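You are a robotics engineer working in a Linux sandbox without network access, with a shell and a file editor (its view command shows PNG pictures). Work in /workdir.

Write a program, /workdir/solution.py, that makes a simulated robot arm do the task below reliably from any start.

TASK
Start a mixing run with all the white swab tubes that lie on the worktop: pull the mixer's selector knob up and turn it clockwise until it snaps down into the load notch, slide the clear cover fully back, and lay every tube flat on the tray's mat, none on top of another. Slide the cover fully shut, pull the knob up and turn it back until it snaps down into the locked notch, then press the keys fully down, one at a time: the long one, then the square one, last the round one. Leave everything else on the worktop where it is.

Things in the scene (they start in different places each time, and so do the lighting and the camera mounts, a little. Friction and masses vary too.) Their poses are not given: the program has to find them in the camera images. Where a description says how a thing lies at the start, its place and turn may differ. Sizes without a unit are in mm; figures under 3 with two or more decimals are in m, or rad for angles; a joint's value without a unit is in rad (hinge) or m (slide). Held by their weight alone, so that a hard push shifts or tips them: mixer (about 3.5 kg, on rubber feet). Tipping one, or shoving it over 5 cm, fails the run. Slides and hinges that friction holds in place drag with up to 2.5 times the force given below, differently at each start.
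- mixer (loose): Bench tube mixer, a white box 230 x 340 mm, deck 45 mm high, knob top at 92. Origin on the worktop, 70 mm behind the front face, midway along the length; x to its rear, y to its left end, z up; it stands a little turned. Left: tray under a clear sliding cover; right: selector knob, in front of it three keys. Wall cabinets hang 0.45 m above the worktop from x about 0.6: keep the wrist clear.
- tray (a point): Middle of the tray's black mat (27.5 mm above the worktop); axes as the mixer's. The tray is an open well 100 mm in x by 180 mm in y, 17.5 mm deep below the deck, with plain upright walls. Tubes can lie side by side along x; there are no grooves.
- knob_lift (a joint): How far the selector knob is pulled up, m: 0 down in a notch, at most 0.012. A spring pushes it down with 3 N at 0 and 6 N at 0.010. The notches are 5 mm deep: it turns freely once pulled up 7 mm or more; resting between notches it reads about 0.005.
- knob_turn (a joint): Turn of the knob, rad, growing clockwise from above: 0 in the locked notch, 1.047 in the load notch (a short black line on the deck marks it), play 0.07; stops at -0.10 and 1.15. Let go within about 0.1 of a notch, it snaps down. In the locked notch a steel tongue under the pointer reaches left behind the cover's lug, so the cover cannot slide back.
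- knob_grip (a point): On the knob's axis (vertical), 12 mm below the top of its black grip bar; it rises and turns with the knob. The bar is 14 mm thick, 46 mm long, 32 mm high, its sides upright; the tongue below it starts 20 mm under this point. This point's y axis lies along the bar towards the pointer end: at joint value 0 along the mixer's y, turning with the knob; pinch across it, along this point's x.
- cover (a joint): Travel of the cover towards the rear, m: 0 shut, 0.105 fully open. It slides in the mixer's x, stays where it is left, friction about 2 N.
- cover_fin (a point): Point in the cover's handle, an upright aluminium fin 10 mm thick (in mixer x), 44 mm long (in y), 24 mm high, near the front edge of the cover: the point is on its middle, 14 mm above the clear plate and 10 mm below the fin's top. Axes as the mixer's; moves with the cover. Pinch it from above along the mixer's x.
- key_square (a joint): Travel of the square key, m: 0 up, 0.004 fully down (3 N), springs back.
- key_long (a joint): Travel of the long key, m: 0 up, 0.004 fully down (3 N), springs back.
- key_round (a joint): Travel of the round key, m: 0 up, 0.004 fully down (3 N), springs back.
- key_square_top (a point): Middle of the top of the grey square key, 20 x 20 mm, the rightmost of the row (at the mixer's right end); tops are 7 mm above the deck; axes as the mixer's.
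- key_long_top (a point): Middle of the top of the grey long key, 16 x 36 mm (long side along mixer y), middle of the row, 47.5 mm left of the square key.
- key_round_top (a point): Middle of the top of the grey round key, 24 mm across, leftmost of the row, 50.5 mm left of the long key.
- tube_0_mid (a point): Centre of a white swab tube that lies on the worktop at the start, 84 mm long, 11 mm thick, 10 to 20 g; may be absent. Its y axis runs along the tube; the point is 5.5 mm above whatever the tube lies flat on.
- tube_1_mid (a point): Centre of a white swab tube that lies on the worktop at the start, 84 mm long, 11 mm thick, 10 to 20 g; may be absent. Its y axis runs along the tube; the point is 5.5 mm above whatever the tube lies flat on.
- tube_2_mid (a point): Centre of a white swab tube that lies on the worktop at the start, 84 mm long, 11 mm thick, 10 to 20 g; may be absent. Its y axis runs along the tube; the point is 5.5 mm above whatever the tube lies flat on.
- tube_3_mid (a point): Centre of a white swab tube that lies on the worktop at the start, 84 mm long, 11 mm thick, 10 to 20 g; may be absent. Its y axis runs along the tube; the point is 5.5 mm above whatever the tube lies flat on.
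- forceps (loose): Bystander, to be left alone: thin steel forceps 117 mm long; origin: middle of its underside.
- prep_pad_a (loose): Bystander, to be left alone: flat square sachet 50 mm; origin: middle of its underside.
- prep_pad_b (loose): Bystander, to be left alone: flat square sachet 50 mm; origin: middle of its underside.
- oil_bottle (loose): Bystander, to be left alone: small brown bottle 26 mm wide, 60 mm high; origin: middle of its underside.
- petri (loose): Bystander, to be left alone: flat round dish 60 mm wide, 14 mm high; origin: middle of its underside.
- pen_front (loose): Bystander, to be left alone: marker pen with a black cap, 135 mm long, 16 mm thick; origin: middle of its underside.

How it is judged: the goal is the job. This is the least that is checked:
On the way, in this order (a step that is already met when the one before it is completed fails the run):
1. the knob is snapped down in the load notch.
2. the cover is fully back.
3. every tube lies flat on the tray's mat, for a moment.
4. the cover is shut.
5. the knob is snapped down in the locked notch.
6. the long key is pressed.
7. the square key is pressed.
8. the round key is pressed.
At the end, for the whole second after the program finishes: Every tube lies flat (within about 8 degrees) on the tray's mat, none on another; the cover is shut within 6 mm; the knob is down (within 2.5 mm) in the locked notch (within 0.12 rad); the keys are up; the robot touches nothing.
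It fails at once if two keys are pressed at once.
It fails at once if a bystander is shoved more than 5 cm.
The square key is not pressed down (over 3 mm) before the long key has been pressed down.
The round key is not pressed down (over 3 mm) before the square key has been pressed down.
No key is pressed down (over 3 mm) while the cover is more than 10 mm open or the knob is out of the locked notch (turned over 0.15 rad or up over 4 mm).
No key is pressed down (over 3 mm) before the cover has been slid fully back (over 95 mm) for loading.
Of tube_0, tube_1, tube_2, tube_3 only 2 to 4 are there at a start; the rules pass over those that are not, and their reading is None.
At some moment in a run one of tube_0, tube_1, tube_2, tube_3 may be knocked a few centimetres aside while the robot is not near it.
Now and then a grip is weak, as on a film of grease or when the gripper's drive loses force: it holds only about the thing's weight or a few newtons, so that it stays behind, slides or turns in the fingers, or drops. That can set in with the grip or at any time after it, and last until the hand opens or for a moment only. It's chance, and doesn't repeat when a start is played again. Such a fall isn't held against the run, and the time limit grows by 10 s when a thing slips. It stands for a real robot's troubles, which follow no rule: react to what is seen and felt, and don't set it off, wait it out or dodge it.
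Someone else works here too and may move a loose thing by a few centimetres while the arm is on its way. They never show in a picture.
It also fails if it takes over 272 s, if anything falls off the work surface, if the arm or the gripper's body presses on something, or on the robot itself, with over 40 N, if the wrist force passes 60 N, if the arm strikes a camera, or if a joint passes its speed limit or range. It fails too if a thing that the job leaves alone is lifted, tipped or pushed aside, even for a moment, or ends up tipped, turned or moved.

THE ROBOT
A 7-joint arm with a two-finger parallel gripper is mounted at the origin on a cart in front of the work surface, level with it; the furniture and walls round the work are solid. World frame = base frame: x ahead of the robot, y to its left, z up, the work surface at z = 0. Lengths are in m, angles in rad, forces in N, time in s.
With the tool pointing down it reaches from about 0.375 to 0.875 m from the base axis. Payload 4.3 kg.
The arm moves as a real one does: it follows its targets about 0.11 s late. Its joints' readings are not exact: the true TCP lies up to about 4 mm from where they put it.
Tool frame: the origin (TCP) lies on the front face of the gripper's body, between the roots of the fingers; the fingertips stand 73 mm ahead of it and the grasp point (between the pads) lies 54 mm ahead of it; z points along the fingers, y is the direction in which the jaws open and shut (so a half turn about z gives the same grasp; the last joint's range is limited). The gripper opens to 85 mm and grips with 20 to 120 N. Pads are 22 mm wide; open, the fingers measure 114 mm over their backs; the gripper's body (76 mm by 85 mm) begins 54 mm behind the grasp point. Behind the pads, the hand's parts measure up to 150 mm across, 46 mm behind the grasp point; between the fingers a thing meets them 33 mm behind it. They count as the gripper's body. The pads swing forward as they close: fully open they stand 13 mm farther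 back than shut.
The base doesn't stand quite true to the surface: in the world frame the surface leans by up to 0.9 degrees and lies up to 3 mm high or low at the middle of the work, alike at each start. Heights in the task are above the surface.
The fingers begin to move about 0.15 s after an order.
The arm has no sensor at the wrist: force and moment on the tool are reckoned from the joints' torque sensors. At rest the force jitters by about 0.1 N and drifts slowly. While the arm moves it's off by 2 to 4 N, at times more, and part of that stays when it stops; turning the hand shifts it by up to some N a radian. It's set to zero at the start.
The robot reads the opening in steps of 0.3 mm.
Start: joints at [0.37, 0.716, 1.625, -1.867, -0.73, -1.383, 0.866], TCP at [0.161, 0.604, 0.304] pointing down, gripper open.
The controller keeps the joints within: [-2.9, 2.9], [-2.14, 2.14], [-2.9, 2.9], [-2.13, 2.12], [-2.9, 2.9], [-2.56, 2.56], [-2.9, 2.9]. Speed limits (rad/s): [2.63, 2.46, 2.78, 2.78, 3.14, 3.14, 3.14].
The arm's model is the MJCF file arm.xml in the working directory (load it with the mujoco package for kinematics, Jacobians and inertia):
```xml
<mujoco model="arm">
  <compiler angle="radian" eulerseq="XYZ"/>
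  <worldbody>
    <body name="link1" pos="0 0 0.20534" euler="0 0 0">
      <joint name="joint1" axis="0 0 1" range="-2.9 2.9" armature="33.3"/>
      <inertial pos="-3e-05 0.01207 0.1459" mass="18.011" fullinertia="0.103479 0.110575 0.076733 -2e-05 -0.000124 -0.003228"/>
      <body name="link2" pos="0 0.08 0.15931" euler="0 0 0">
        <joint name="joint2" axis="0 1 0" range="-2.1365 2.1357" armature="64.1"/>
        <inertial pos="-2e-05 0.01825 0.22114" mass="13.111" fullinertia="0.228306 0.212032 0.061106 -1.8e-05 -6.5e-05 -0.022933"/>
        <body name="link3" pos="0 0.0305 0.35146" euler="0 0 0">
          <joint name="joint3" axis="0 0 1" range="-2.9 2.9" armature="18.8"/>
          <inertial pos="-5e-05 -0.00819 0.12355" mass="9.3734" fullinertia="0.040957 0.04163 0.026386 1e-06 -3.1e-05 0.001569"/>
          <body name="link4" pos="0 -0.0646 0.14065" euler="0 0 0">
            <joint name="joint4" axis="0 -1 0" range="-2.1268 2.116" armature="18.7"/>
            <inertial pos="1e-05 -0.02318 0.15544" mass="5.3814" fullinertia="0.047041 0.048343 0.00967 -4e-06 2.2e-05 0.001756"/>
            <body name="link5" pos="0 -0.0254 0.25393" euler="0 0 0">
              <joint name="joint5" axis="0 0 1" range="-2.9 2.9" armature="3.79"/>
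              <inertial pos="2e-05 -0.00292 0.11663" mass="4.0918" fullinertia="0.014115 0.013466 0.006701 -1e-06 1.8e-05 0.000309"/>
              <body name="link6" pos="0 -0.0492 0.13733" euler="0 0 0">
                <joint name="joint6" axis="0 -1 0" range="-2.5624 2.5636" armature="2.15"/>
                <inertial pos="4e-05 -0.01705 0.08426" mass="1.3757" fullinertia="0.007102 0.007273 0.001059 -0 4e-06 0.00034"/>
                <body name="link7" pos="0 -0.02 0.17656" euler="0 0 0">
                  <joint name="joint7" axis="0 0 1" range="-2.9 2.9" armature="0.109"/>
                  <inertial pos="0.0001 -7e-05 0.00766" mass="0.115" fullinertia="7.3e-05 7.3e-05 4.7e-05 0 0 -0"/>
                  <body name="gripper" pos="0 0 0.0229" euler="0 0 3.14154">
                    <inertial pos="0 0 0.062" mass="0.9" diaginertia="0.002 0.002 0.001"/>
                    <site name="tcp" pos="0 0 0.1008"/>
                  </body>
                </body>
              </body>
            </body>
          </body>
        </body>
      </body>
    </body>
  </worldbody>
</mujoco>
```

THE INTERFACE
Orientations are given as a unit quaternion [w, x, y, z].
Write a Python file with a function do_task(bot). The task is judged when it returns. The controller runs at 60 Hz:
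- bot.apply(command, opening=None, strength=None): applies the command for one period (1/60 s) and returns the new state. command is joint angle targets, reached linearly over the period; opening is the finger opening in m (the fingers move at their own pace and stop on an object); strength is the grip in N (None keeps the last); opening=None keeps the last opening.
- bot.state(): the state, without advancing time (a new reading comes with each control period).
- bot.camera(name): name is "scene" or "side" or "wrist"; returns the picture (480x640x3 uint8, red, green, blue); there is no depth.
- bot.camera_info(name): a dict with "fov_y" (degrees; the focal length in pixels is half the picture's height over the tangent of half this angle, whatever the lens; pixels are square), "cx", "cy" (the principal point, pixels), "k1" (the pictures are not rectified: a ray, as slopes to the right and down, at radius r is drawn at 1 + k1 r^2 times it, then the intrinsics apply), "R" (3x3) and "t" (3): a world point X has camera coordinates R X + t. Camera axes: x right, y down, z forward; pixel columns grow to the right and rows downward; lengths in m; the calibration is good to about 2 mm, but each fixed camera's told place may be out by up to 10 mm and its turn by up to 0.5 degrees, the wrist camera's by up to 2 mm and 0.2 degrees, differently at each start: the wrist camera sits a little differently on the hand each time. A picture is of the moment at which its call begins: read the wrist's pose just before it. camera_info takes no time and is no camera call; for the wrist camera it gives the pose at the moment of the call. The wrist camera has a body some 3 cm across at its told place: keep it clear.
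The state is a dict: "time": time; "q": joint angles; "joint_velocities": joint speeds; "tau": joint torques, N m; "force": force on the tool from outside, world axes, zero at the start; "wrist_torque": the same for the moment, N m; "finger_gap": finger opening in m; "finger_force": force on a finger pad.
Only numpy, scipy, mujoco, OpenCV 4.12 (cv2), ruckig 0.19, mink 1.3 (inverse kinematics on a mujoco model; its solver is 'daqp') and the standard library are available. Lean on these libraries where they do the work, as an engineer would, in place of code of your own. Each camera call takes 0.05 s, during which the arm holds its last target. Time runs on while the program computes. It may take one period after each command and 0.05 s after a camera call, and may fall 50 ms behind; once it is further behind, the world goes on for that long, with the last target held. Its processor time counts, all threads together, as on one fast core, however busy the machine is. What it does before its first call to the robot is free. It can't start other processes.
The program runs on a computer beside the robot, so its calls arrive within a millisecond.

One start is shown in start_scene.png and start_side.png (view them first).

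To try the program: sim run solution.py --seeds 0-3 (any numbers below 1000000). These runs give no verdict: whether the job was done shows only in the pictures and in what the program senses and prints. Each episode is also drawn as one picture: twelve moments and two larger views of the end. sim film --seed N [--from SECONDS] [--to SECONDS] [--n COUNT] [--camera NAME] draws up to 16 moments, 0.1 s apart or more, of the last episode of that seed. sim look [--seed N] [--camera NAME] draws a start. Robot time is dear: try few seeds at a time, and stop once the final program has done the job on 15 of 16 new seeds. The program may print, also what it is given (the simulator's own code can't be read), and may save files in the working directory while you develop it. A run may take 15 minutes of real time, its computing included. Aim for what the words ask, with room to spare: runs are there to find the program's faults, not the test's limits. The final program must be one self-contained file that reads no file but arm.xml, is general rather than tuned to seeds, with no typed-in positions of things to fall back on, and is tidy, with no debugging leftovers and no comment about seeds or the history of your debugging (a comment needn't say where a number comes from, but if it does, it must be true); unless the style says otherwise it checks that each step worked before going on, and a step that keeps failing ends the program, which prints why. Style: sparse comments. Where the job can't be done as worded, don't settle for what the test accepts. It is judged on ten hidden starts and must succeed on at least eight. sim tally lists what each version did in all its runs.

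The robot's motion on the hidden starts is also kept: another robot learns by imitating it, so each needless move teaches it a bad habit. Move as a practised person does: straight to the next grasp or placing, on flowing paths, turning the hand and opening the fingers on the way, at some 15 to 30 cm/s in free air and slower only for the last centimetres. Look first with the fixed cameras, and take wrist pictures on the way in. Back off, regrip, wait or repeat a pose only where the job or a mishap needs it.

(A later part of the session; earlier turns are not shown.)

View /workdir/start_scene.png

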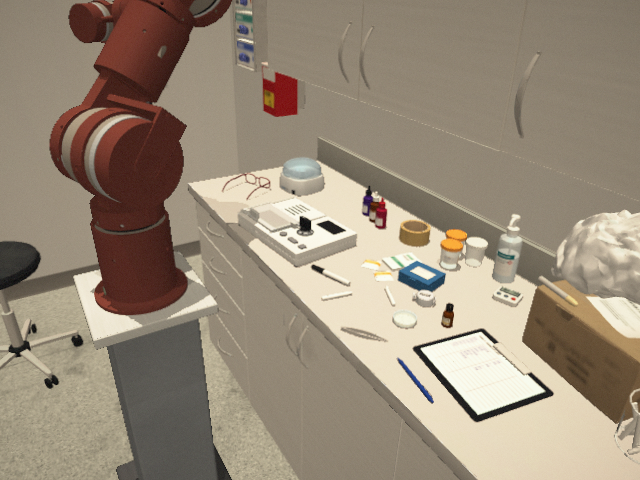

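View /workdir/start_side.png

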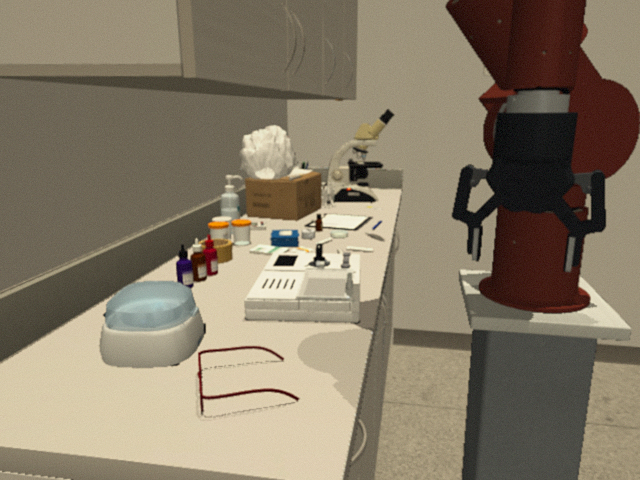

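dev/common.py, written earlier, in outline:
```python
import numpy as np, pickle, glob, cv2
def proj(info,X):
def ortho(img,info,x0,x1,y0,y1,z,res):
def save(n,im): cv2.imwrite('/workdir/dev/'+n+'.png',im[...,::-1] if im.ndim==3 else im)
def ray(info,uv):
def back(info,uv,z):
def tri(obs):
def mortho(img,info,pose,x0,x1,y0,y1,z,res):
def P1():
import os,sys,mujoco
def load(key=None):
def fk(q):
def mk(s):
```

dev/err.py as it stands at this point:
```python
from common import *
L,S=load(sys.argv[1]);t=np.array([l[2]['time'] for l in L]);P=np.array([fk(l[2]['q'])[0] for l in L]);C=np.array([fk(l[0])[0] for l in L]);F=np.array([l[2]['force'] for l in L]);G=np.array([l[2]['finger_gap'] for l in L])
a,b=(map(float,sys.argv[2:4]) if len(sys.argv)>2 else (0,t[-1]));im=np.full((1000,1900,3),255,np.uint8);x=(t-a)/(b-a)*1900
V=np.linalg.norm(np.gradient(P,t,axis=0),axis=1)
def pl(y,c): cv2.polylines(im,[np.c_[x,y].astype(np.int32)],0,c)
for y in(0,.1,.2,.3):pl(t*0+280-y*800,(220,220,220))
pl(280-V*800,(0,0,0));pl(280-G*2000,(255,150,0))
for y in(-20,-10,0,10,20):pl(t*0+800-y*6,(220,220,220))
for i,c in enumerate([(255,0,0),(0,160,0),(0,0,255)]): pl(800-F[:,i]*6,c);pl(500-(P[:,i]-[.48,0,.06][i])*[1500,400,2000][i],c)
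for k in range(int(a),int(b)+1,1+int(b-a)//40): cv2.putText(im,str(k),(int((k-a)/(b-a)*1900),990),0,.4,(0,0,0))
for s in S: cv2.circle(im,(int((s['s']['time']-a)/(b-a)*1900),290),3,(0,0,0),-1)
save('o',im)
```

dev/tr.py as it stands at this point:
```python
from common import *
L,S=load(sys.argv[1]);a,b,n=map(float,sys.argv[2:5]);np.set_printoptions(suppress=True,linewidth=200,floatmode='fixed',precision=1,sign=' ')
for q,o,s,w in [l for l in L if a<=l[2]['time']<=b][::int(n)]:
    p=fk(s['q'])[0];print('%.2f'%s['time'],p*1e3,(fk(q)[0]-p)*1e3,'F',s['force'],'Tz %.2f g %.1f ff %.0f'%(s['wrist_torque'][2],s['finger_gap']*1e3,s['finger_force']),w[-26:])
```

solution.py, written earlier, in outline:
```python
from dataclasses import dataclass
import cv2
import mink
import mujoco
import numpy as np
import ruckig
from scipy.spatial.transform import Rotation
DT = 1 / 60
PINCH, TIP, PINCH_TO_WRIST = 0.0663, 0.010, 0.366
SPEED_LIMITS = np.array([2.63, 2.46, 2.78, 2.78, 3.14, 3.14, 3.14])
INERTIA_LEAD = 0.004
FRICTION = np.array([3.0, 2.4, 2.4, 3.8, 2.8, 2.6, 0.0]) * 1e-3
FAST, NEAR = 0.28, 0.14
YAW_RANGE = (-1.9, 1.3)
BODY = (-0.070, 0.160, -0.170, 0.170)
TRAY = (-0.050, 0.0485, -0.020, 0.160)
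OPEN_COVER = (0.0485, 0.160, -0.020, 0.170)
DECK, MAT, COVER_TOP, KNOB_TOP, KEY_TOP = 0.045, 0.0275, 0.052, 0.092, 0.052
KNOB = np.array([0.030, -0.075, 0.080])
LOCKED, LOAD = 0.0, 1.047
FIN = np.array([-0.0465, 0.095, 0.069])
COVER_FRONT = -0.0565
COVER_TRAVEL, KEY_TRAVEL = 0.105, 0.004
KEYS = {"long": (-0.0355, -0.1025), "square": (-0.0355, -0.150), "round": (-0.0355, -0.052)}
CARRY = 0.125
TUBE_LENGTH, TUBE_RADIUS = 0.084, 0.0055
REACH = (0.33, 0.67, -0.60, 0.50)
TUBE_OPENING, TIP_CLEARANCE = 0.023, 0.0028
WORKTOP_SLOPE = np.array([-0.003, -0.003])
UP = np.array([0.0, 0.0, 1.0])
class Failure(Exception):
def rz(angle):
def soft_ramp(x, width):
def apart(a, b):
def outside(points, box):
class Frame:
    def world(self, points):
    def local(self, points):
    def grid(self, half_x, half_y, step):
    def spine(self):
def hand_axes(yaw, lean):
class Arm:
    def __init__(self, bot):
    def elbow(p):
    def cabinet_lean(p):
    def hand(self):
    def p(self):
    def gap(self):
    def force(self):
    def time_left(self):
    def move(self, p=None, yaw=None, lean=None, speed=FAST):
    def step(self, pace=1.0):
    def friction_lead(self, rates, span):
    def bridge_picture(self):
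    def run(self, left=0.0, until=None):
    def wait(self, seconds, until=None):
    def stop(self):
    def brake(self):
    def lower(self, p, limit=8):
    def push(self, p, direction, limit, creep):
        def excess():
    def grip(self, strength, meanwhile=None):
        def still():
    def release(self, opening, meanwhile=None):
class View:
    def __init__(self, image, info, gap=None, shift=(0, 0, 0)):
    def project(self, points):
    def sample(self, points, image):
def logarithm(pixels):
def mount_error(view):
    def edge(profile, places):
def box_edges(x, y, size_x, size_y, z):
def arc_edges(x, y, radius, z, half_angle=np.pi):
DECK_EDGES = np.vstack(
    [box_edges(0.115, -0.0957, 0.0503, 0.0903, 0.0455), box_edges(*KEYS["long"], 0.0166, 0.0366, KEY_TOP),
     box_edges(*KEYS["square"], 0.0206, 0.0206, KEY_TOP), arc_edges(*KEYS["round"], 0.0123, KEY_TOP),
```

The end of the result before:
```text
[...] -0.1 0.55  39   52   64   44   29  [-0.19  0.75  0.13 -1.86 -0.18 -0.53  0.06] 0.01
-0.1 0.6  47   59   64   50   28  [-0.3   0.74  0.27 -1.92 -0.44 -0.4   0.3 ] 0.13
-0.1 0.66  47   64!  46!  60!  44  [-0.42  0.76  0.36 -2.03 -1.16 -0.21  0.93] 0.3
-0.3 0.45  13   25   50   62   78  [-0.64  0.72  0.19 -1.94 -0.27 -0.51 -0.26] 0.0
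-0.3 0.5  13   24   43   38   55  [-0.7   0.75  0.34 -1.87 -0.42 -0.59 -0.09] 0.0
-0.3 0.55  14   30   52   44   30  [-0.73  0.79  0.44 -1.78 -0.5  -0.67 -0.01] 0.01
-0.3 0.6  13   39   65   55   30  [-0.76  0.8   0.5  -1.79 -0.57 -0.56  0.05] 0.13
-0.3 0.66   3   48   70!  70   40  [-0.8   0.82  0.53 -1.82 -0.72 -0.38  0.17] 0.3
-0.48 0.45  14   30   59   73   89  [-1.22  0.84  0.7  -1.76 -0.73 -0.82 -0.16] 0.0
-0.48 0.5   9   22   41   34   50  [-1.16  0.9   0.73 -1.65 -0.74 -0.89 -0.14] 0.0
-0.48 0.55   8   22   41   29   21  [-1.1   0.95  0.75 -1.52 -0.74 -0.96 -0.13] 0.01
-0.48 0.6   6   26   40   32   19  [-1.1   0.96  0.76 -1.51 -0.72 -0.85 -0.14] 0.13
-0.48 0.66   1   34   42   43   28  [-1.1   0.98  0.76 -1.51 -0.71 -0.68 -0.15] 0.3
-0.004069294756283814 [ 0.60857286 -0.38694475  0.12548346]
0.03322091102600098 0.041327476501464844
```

```bash
cd /workdir/dev; ./go 0; cat > err.py <<'E'
from common import *
L,S=load(sys.argv[1]);t=np.array([l[2]['time'] for l in L]);P=np.array([fk(l[2]['q'])[0] for l in L]);C=np.array([l[2]['pose'][:3] for l in L]);F=np.array([l[2]['force'] for l in L]);G=np.array([l[2]['finger_gap'] for l in L])
a,b=(map(float,sys.argv[2:4]) if len(sys.argv)>2 else (0,t[-1]));im=np.full((1100,1900,3),255,np.uint8);x=(t-a)/(b-a)*1900
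V=np.linalg.norm(np.gradient(P,t,axis=0),axis=1)
def pl(y,c): cv2.polylines(im,[np.c_[x,y].astype(np.int32)],0,c)
for y in(0,.1,.2,.3):pl(t*0+280-y*800,(220,220,220))
pl(280-V*800,(0,0,0));pl(280-G*2000,(255,150,0));pl(480-P[:,2]*1300,(0,0,255))
for y in(-20,-10,0,10,20,40):pl(t*0+950-y*5,(220,220,220))
for y in(-4,-2,0,2,4):pl(t*0+620-y*20,(220,220,220))
for i,c in enumerate([(255,0,0),(0,160,0),(0,0,255)]): pl(950-F[:,i]*5,c);pl(620-(P[:,i]-np.interp(t-.1,t,C[:,i]))*20000,c)
for k in range(int(a),int(b)+1,1+int(b-a)//40): cv2.putText(im,str(k),(int((k-a)/(b-a)*1900),1090),0,.4,(0,0,0))
for s in S: cv2.circle(im,(int((s['s']['time']-a)/(b-a)*1900),290),3,(0,0,0),-1)
save('o',im)
E
python err.py 4702155
```

View /workdir/dev/o.png

```text
seed 0: ran (69.53 s, 0.2 s of it while the program computed)
  peaks (forces smoothed over 0.04 s; joint_speed as a share of its limit): {'wrist_N': 43.84, 'joint_speed': 0.5}
  printed:
    log 4702155
    17.1 held 0.001250000000000022 5.9924847295798645e-05
    19.0 tray [([-0.002, 0.129], 0.01)] 227 1 3 4
    22.8 the tube slipped
    27.8 held 0.0015000000000000221 0.0004573507371883316
    29.7 tray [([-0.001, 0.097], 0.0), ([0.003, 0.129], -0.0)] 383 2 2 4
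    36.8 held 0.0020000000000000157 0.0007387887059027337
    38.7 tray [([-0.001, 0.065], 0.02), ([0.003, 0.13], 0.0), ([0.004, 0.097], 0.01)] 598 3 1 4
    45.7 held 0.0015000000000000152 3.6982871423227335e-06
    47.6 tray [([-0.001, 0.033], 0.0), ([0.004, 0.098], -0.0), ([-0.0, 0.131], -0.01), ([0.003, 0.066], 0.02)] 815 4 0 4
    52.8 the cover is not at its stop; trying again
    68.2 Stopped: the hand ran into something.
    mixer [ 0.485  0.111 -0.   ] 0.06
seed 0 drawn, picture: /workdir/pics/film_18_0.png
1 run
```

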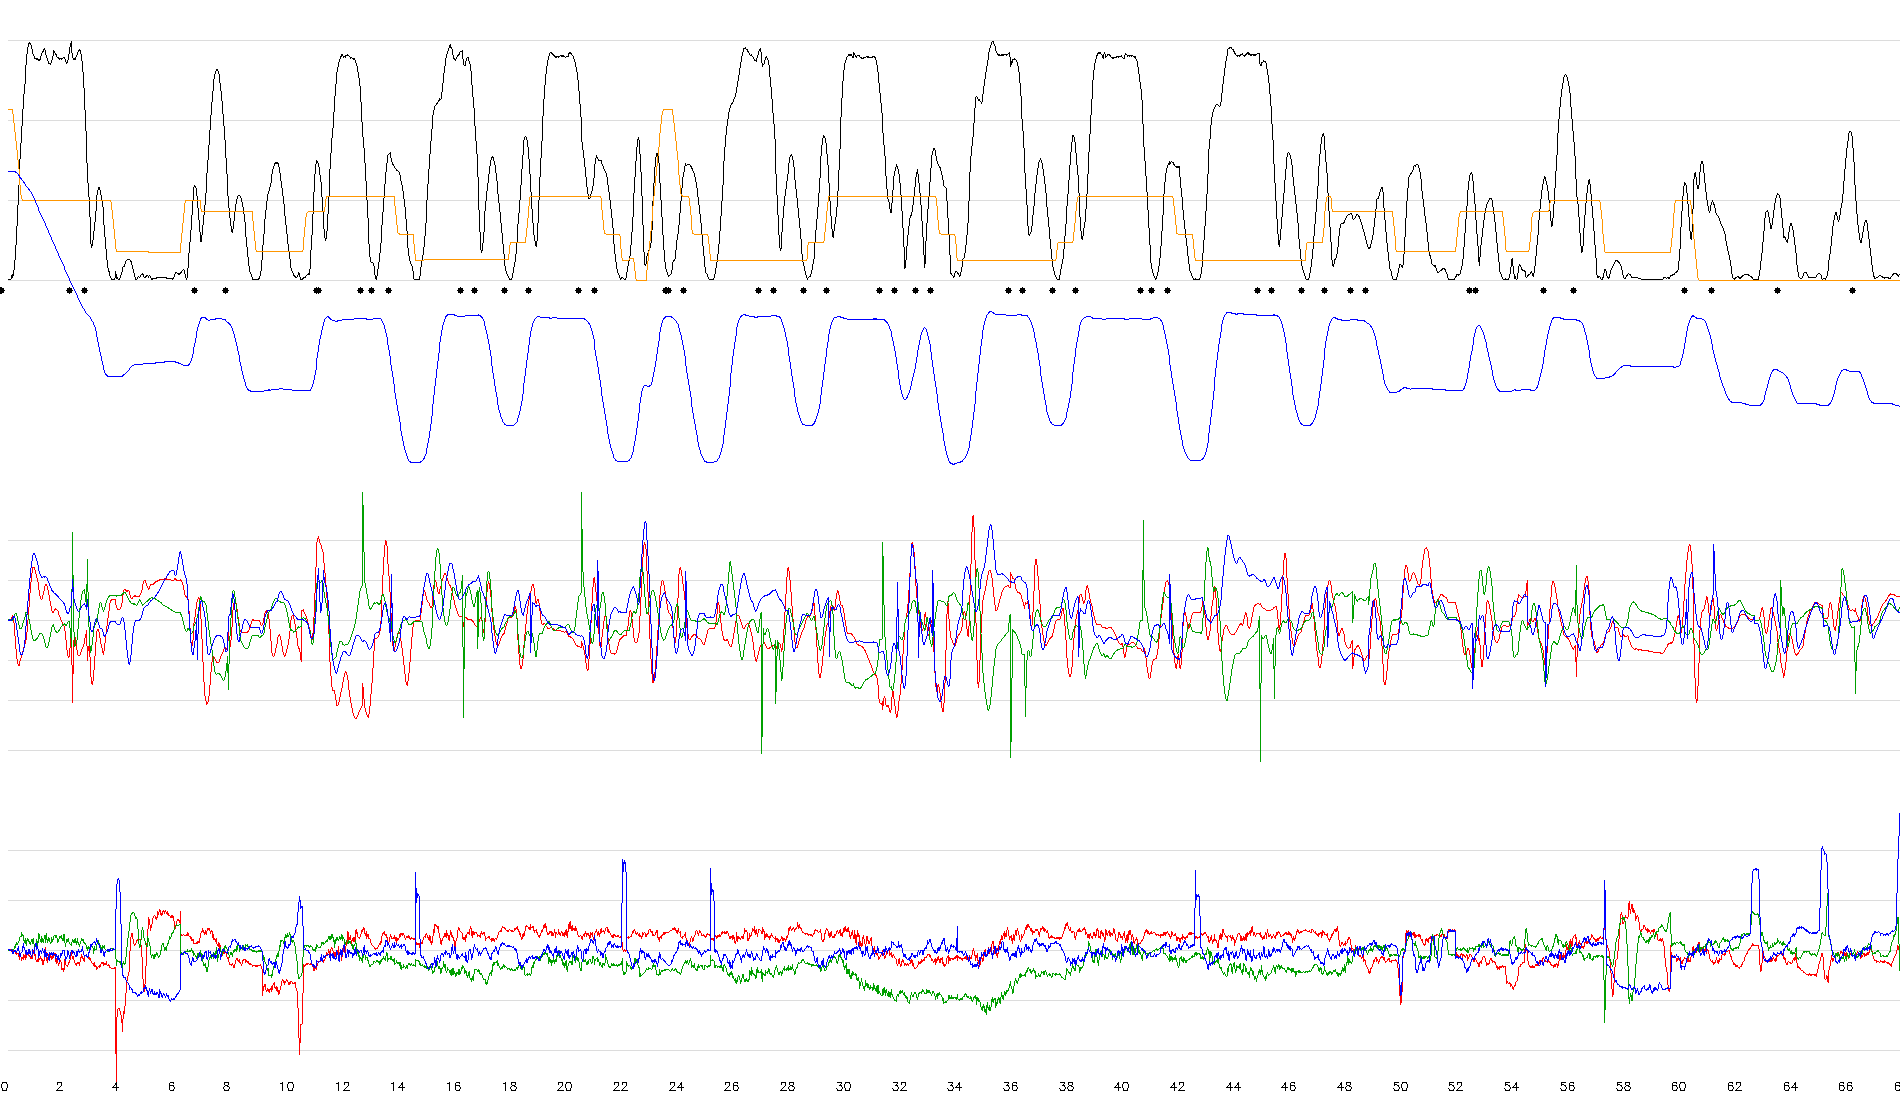

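```bash
cd /workdir/dev; python tr.py 4702155 3.7 4.4 4; echo; python tr.py 4702155 21.8 22.9 4; echo; python tr.py 4702155 51 52.3 8; echo; python tr.py 4702155 66.7 68.3 5; cat > wv.py <<'E'
from common import *
import solution as X,time
T=[];tt=[]
for key in sys.argv[1:]:
  L,S=load(key)
  for s in S[2:]:
    if 'pick' not in s['where'] or s['cam']!='wrist':continue
    j=X.Job.__new__(X.Job);j.mixer=X.Frame(*s['mixer']);j.waiting=[];j.not_tubes=[];v=mk(s);t=time.time();j.note(v);tt.append(time.time()-t)
    im=np.clip(s['img']*1.3,0,255).astype(np.uint8);p=fk(s['s']['q'])[0]
    for c,w_,ts in(((0,0,255),5,j.tubes_near(v,np.r_[p[:2],j.floor(p)+.0055],.14,.14)),((255,0,0),2,j.waiting)):
      for t in ts:
        u,w=v.project(t.spine());cv2.line(im,(int(u[0]),int(w[0])),(int(u[-1]),int(w[-1])),c,w_)
    im=cv2.resize(im,(320,240),interpolation=cv2.INTER_AREA);cv2.putText(im,'%s %.1f'%(key,s['s']['time']),(2,235),0,.45,(255,255,0));T.append(im)
print(np.mean(tt),max(tt));T+=[T[0]*0]*(-len(T)%6);save('o',np.vstack([np.hstack(T[i:i+6]) for i in range(0,len(T),6)]))
E
python wv.py 4702155
```

View /workdir/dev/o.png

```text
3.70 [ 516.9   38.0   87.9] [-0.2 -0.6 -4.8] F [-3.0  0.6 -0.3] Tz 0.01 g 39.9 ff 0 turn_knob/lower
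3.77 [ 517.3   38.2   83.1] [-0.0 -0.7 -2.0] F [-2.8  0.4 -0.5] Tz 0.03 g 39.9 ff 0 turn_knob/lower
3.83 [ 518.2   38.5   80.4] [-0.5 -1.1 -0.6] F [-2.8 -0.2 -0.1] Tz 0.03 g 39.9 ff 0 turn_knob/lower
3.90 [ 518.9   38.7   79.6] [-0.9 -1.3 -0.1] F [-3.0 -0.4 -0.0] Tz 0.06 g 39.9 ff 0 turn_knob/grip/wait
3.97 [ 519.5   38.8   79.6] [-1.2 -1.3 -0.0] F [-3.5 -0.0 -0.0] Tz 0.06 g 39.9 ff 0 turn_knob/grip/wait
4.03 [ 519.6   38.8   79.6] [-1.2 -1.3  0.0] F [-3.7  0.3  0.2] Tz 0.05 g 34.1 ff 0 turn_knob/grip/wait
4.10 [ 519.6   38.8   79.6] [-1.2 -1.3  0.0] F [-3.7  0.2  0.1] Tz 0.07 g 24.2 ff 0 turn_knob/grip/wait
4.17 [ 519.3   38.7   79.5] [-0.8 -1.2  0.1] F [-26.9  -3.0  12.6] Tz 0.14 g 14.5 ff 31 turn_knob/grip/wait
4.23 [ 519.1   38.8   79.5] [-0.6 -1.2  0.4] F [-11.9  -2.4  14.1] Tz 0.05 g 14.5 ff 29 turn_knob
4.30 [ 519.1   38.8   79.5] [-0.7 -1.2  1.5] F [-11.9  -2.4  12.7] Tz 0.07 g 14.5 ff 29 turn_knob
4.37 [ 519.2   38.8   79.8] [-1.0 -1.3  2.5] F [-14.0  -3.4  -2.3] Tz 0.06 g 14.5 ff 29 turn_knob

21.80 [ 440.3 -219.3   40.8] [-0.0  0.1 -9.9] F [ 4.4 -2.1  0.7] Tz -0.22 g 22.9 ff 0 load/pick/reach_for/lower
21.87 [ 439.5 -219.7   32.8] [ 1.0  0.5 -8.4] F [ 3.6 -3.3  1.5] Tz -0.16 g 22.9 ff 0 load/pick/reach_for/lower
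21.93 [ 438.9 -219.6   25.9] [ 2.1  0.2 -6.1] F [ 3.3 -3.2  1.7] Tz -0.17 g 22.9 ff 0 load/pick/reach_for/lower
22.00 [ 438.9 -219.4   20.6] [ 2.5  0.0 -3.6] F [ 2.7 -3.1  0.8] Tz -0.13 g 22.9 ff 0 load/pick/reach_for/lower
22.07 [ 438.9 -219.3   16.9] [ 2.5 -0.0 -1.9] F [ 3.1 -3.1  1.2] Tz -0.15 g 22.9 ff 0 load/pick/reach_for/lower
22.13 [ 439.0 -219.2   14.9] [ 2.3  0.1 -0.9] F [ 2.8 -3.1  0.5] Tz -0.15 g 22.9 ff 0 load/pick/grip/wait
22.20 [ 439.3 -219.3   14.1] [ 1.7  0.4 -0.3] F [ 2.8 -3.0  0.6] Tz -0.15 g 22.9 ff 0 load/pick/grip/wait
22.27 [ 439.6 -219.4   14.1] [ 1.2  0.6 -0.3] F [ 2.5 -2.8  0.6] Tz -0.12 g 21.6 ff 0 load/pick/grip/wait
22.33 [ 439.7 -219.4   14.1] [ 1.1  0.6 -0.3] F [ 2.6 -2.7  0.8] Tz -0.14 g 12.2 ff 0 load/pick/grip/wait
22.40 [ 439.8 -219.2   14.1] [ 0.9  0.5 -0.3] F [-0.2 -4.4 16.6] Tz -0.12 g 10.0 ff 24 load/pick/grip/wait
22.47 [ 439.8 -219.2   14.1] [ 0.6  0.4  2.1] F [-0.3 -4.8 17.2] Tz -0.14 g 10.0 ff 24 load/place/rise
22.53 [ 440.0 -219.2   14.4] [ 0.2  0.4  3.3] F [ 2.4 -2.9 -0.0] Tz -0.14 g 10.0 ff 22 load/place/rise
22.60 [ 440.8 -219.2   15.3] [-0.7  0.6  5.4] F [ 2.4 -3.1 -0.9] Tz -0.14 g 10.3 ff 16 load/place/rise
22.67 [ 440.9 -218.8   17.5] [-0.8  0.4  8.8] F [ 2.8 -3.9 -2.5] Tz -0.15 g 10.9 ff 2 load/place/rise
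22.73 [ 440.1 -218.3   21.7] [ 0.7 -0.1 12.7] F [ 3.6 -3.4 -3.7] Tz -0.20 g 10.9 ff 0 load/place/rise
22.80 [ 439.5 -218.3   28.6] [  2.0   0.8  16.2] F [ 4.1 -1.8 -3.0] Tz -0.21 g 5.8 ff 0 load/place/hover
22.87 [ 439.5 -218.2   38.2] [  3.3   1.2  17.5] F [ 3.3 -2.0 -2.4] Tz -0.17 g 0.0 ff 0 load/brake

51.00 [ 465.4  205.2   70.5] [-14.4  -0.6  -3.6] F [ 2.9 -1.2 -2.4] Tz -0.04 g 14.2 ff 2 slide_cover/push
51.13 [ 450.2  204.2   70.6] [-10.9  -0.4  -3.7] F [ 1.3 -1.3 -4.2] Tz -0.00 g 14.2 ff 2 slide_cover/push
51.27 [ 440.5  203.7   70.6] [-5.8  0.2 -2.6] F [ 1.8 -1.7 -2.0] Tz -0.09 g 14.2 ff 2 slide_cover/push
51.40 [ 435.9  204.2   70.4] [-2.8 -0.0 -1.5] F [ 2.0 -0.2  1.8] Tz -0.06 g 14.2 ff 2 slide_cover/push
51.53 [ 433.6  204.3   69.5] [-2.1 -0.2 -0.7] F [ 2.7 -1.2  1.0] Tz -0.11 g 14.2 ff 2 slide_cover/push
51.67 [ 432.2  205.0   69.7] [-2.3 -1.0 -0.9] F [ 2.9  1.8 -3.5] Tz -0.01 g 14.2 ff 1 slide_cover/push
51.80 [ 430.8  204.4   69.7] [-2.0 -0.4 -0.9] F [ 3.1  3.9  1.0] Tz 0.07 g 14.2 ff 2 slide_cover/push
51.93 [ 429.2  204.0   69.1] [-1.3 -0.1 -0.3] F [ 2.6  1.9  2.4] Tz 0.02 g 14.2 ff 2 slide_cover/push/wait
52.07 [ 428.8  204.0   68.9] [-0.9 -0.1 -0.0] F [ 4.1 -0.8  4.0] Tz -0.03 g 14.2 ff 3 slide_cover/push/wait
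52.20 [ 428.8  204.0   68.9] [-0.9 -0.1 -0.0] F [ 3.9 -1.0  3.6] Tz -0.02 g 14.2 ff 3 slide_cover/release/wait

66.70 [ 453.5   49.8   83.7] [ 0.6  5.7 -3.3] F [-0.6 -1.5 -0.9] Tz 0.10 g 0.0 ff 0 press/push
66.78 [ 452.8   55.0   82.8] [-0.1  2.2 -5.9] F [-0.8 -0.2 -1.1] Tz 0.03 g 0.0 ff 0 press/push
66.87 [ 453.4   57.6   80.0] [-1.0 -0.7 -7.7] F [-1.2 -0.6 -0.3] Tz 0.05 g 0.0 ff 0 press/push
66.95 [ 453.9   58.1   75.1] [-1.5 -1.8 -7.7] F [-1.2  0.3  0.2] Tz -0.00 g 0.0 ff 0 press/push
67.03 [ 453.5   57.8   69.1] [-0.9 -1.2 -5.2] F [-0.8  0.4  0.2] Tz 0.01 g 0.0 ff 0 press/push
67.12 [ 452.7   57.1   63.7] [-0.0  0.4 -2.5] F [-0.5  1.2  0.4] Tz -0.05 g 0.0 ff 0 press/push
67.20 [ 452.4   56.9   60.4] [ 0.3  0.6 -0.3] F [ 0.1  0.8  1.9] Tz -0.06 g -0.0 ff 1 press/push
67.28 [ 452.6   57.0   59.2] [ 0.2  0.5  0.5] F [-1.6 -0.7  3.2] Tz -0.04 g 0.0 ff 1 press/push
67.37 [ 452.7   57.2   59.1] [-0.0  0.3  0.2] F [-2.1 -0.5  3.5] Tz -0.01 g 0.0 ff 1 press/push
67.45 [ 453.0   57.3   59.1] [-0.2  0.2 -0.1] F [-2.4 -0.0  3.6] Tz -0.01 g 0.0 ff 1 press/push
67.53 [ 453.3   57.6   59.0] [-0.5 -0.1 -0.3] F [-2.0 -1.0  3.0] Tz 0.02 g 0.0 ff 1 press/push
67.62 [ 453.5   57.9   58.9] [-0.8 -0.4 -0.5] F [-2.4 -1.1  3.2] Tz -0.00 g 0.0 ff 1 press/push
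67.70 [ 453.7   58.1   58.9] [-0.9 -0.6 -0.8] F [-2.2 -1.3  3.0] Tz 0.00 g 0.0 ff 1 press/push
67.78 [ 453.8   58.2   58.9] [-1.1 -0.7 -1.1] F [-2.4 -1.3  3.3] Tz 0.01 g 0.0 ff 1 press/push
67.87 [ 454.0   58.3   58.8] [-1.3 -0.8 -1.4] F [-2.8 -0.2  3.3] Tz 0.00 g 0.0 ff 1 press/push
67.95 [ 454.0   58.2   58.5] [-1.3 -0.7 -1.5] F [-2.6  1.7  3.9] Tz -0.01 g 0.0 ff 1 press/push
68.03 [ 454.0   58.1   57.9] [-1.3 -0.6 -1.2] F [-1.5  2.7  3.9] Tz -0.01 g 0.0 ff 1 press/push
68.12 [ 453.9   58.0   57.3] [-1.2 -0.5 -0.9] F [-0.4  4.8  9.6] Tz -0.02 g -0.0 ff 4 press/push
68.20 [ 453.9   58.1   56.8] [ 0.0 -0.1  0.4] F [-0.2 -0.9 24.0] Tz 0.01 g 0.0 ff 11 press/wait
0.030150141034807478 0.03870749473571777
```

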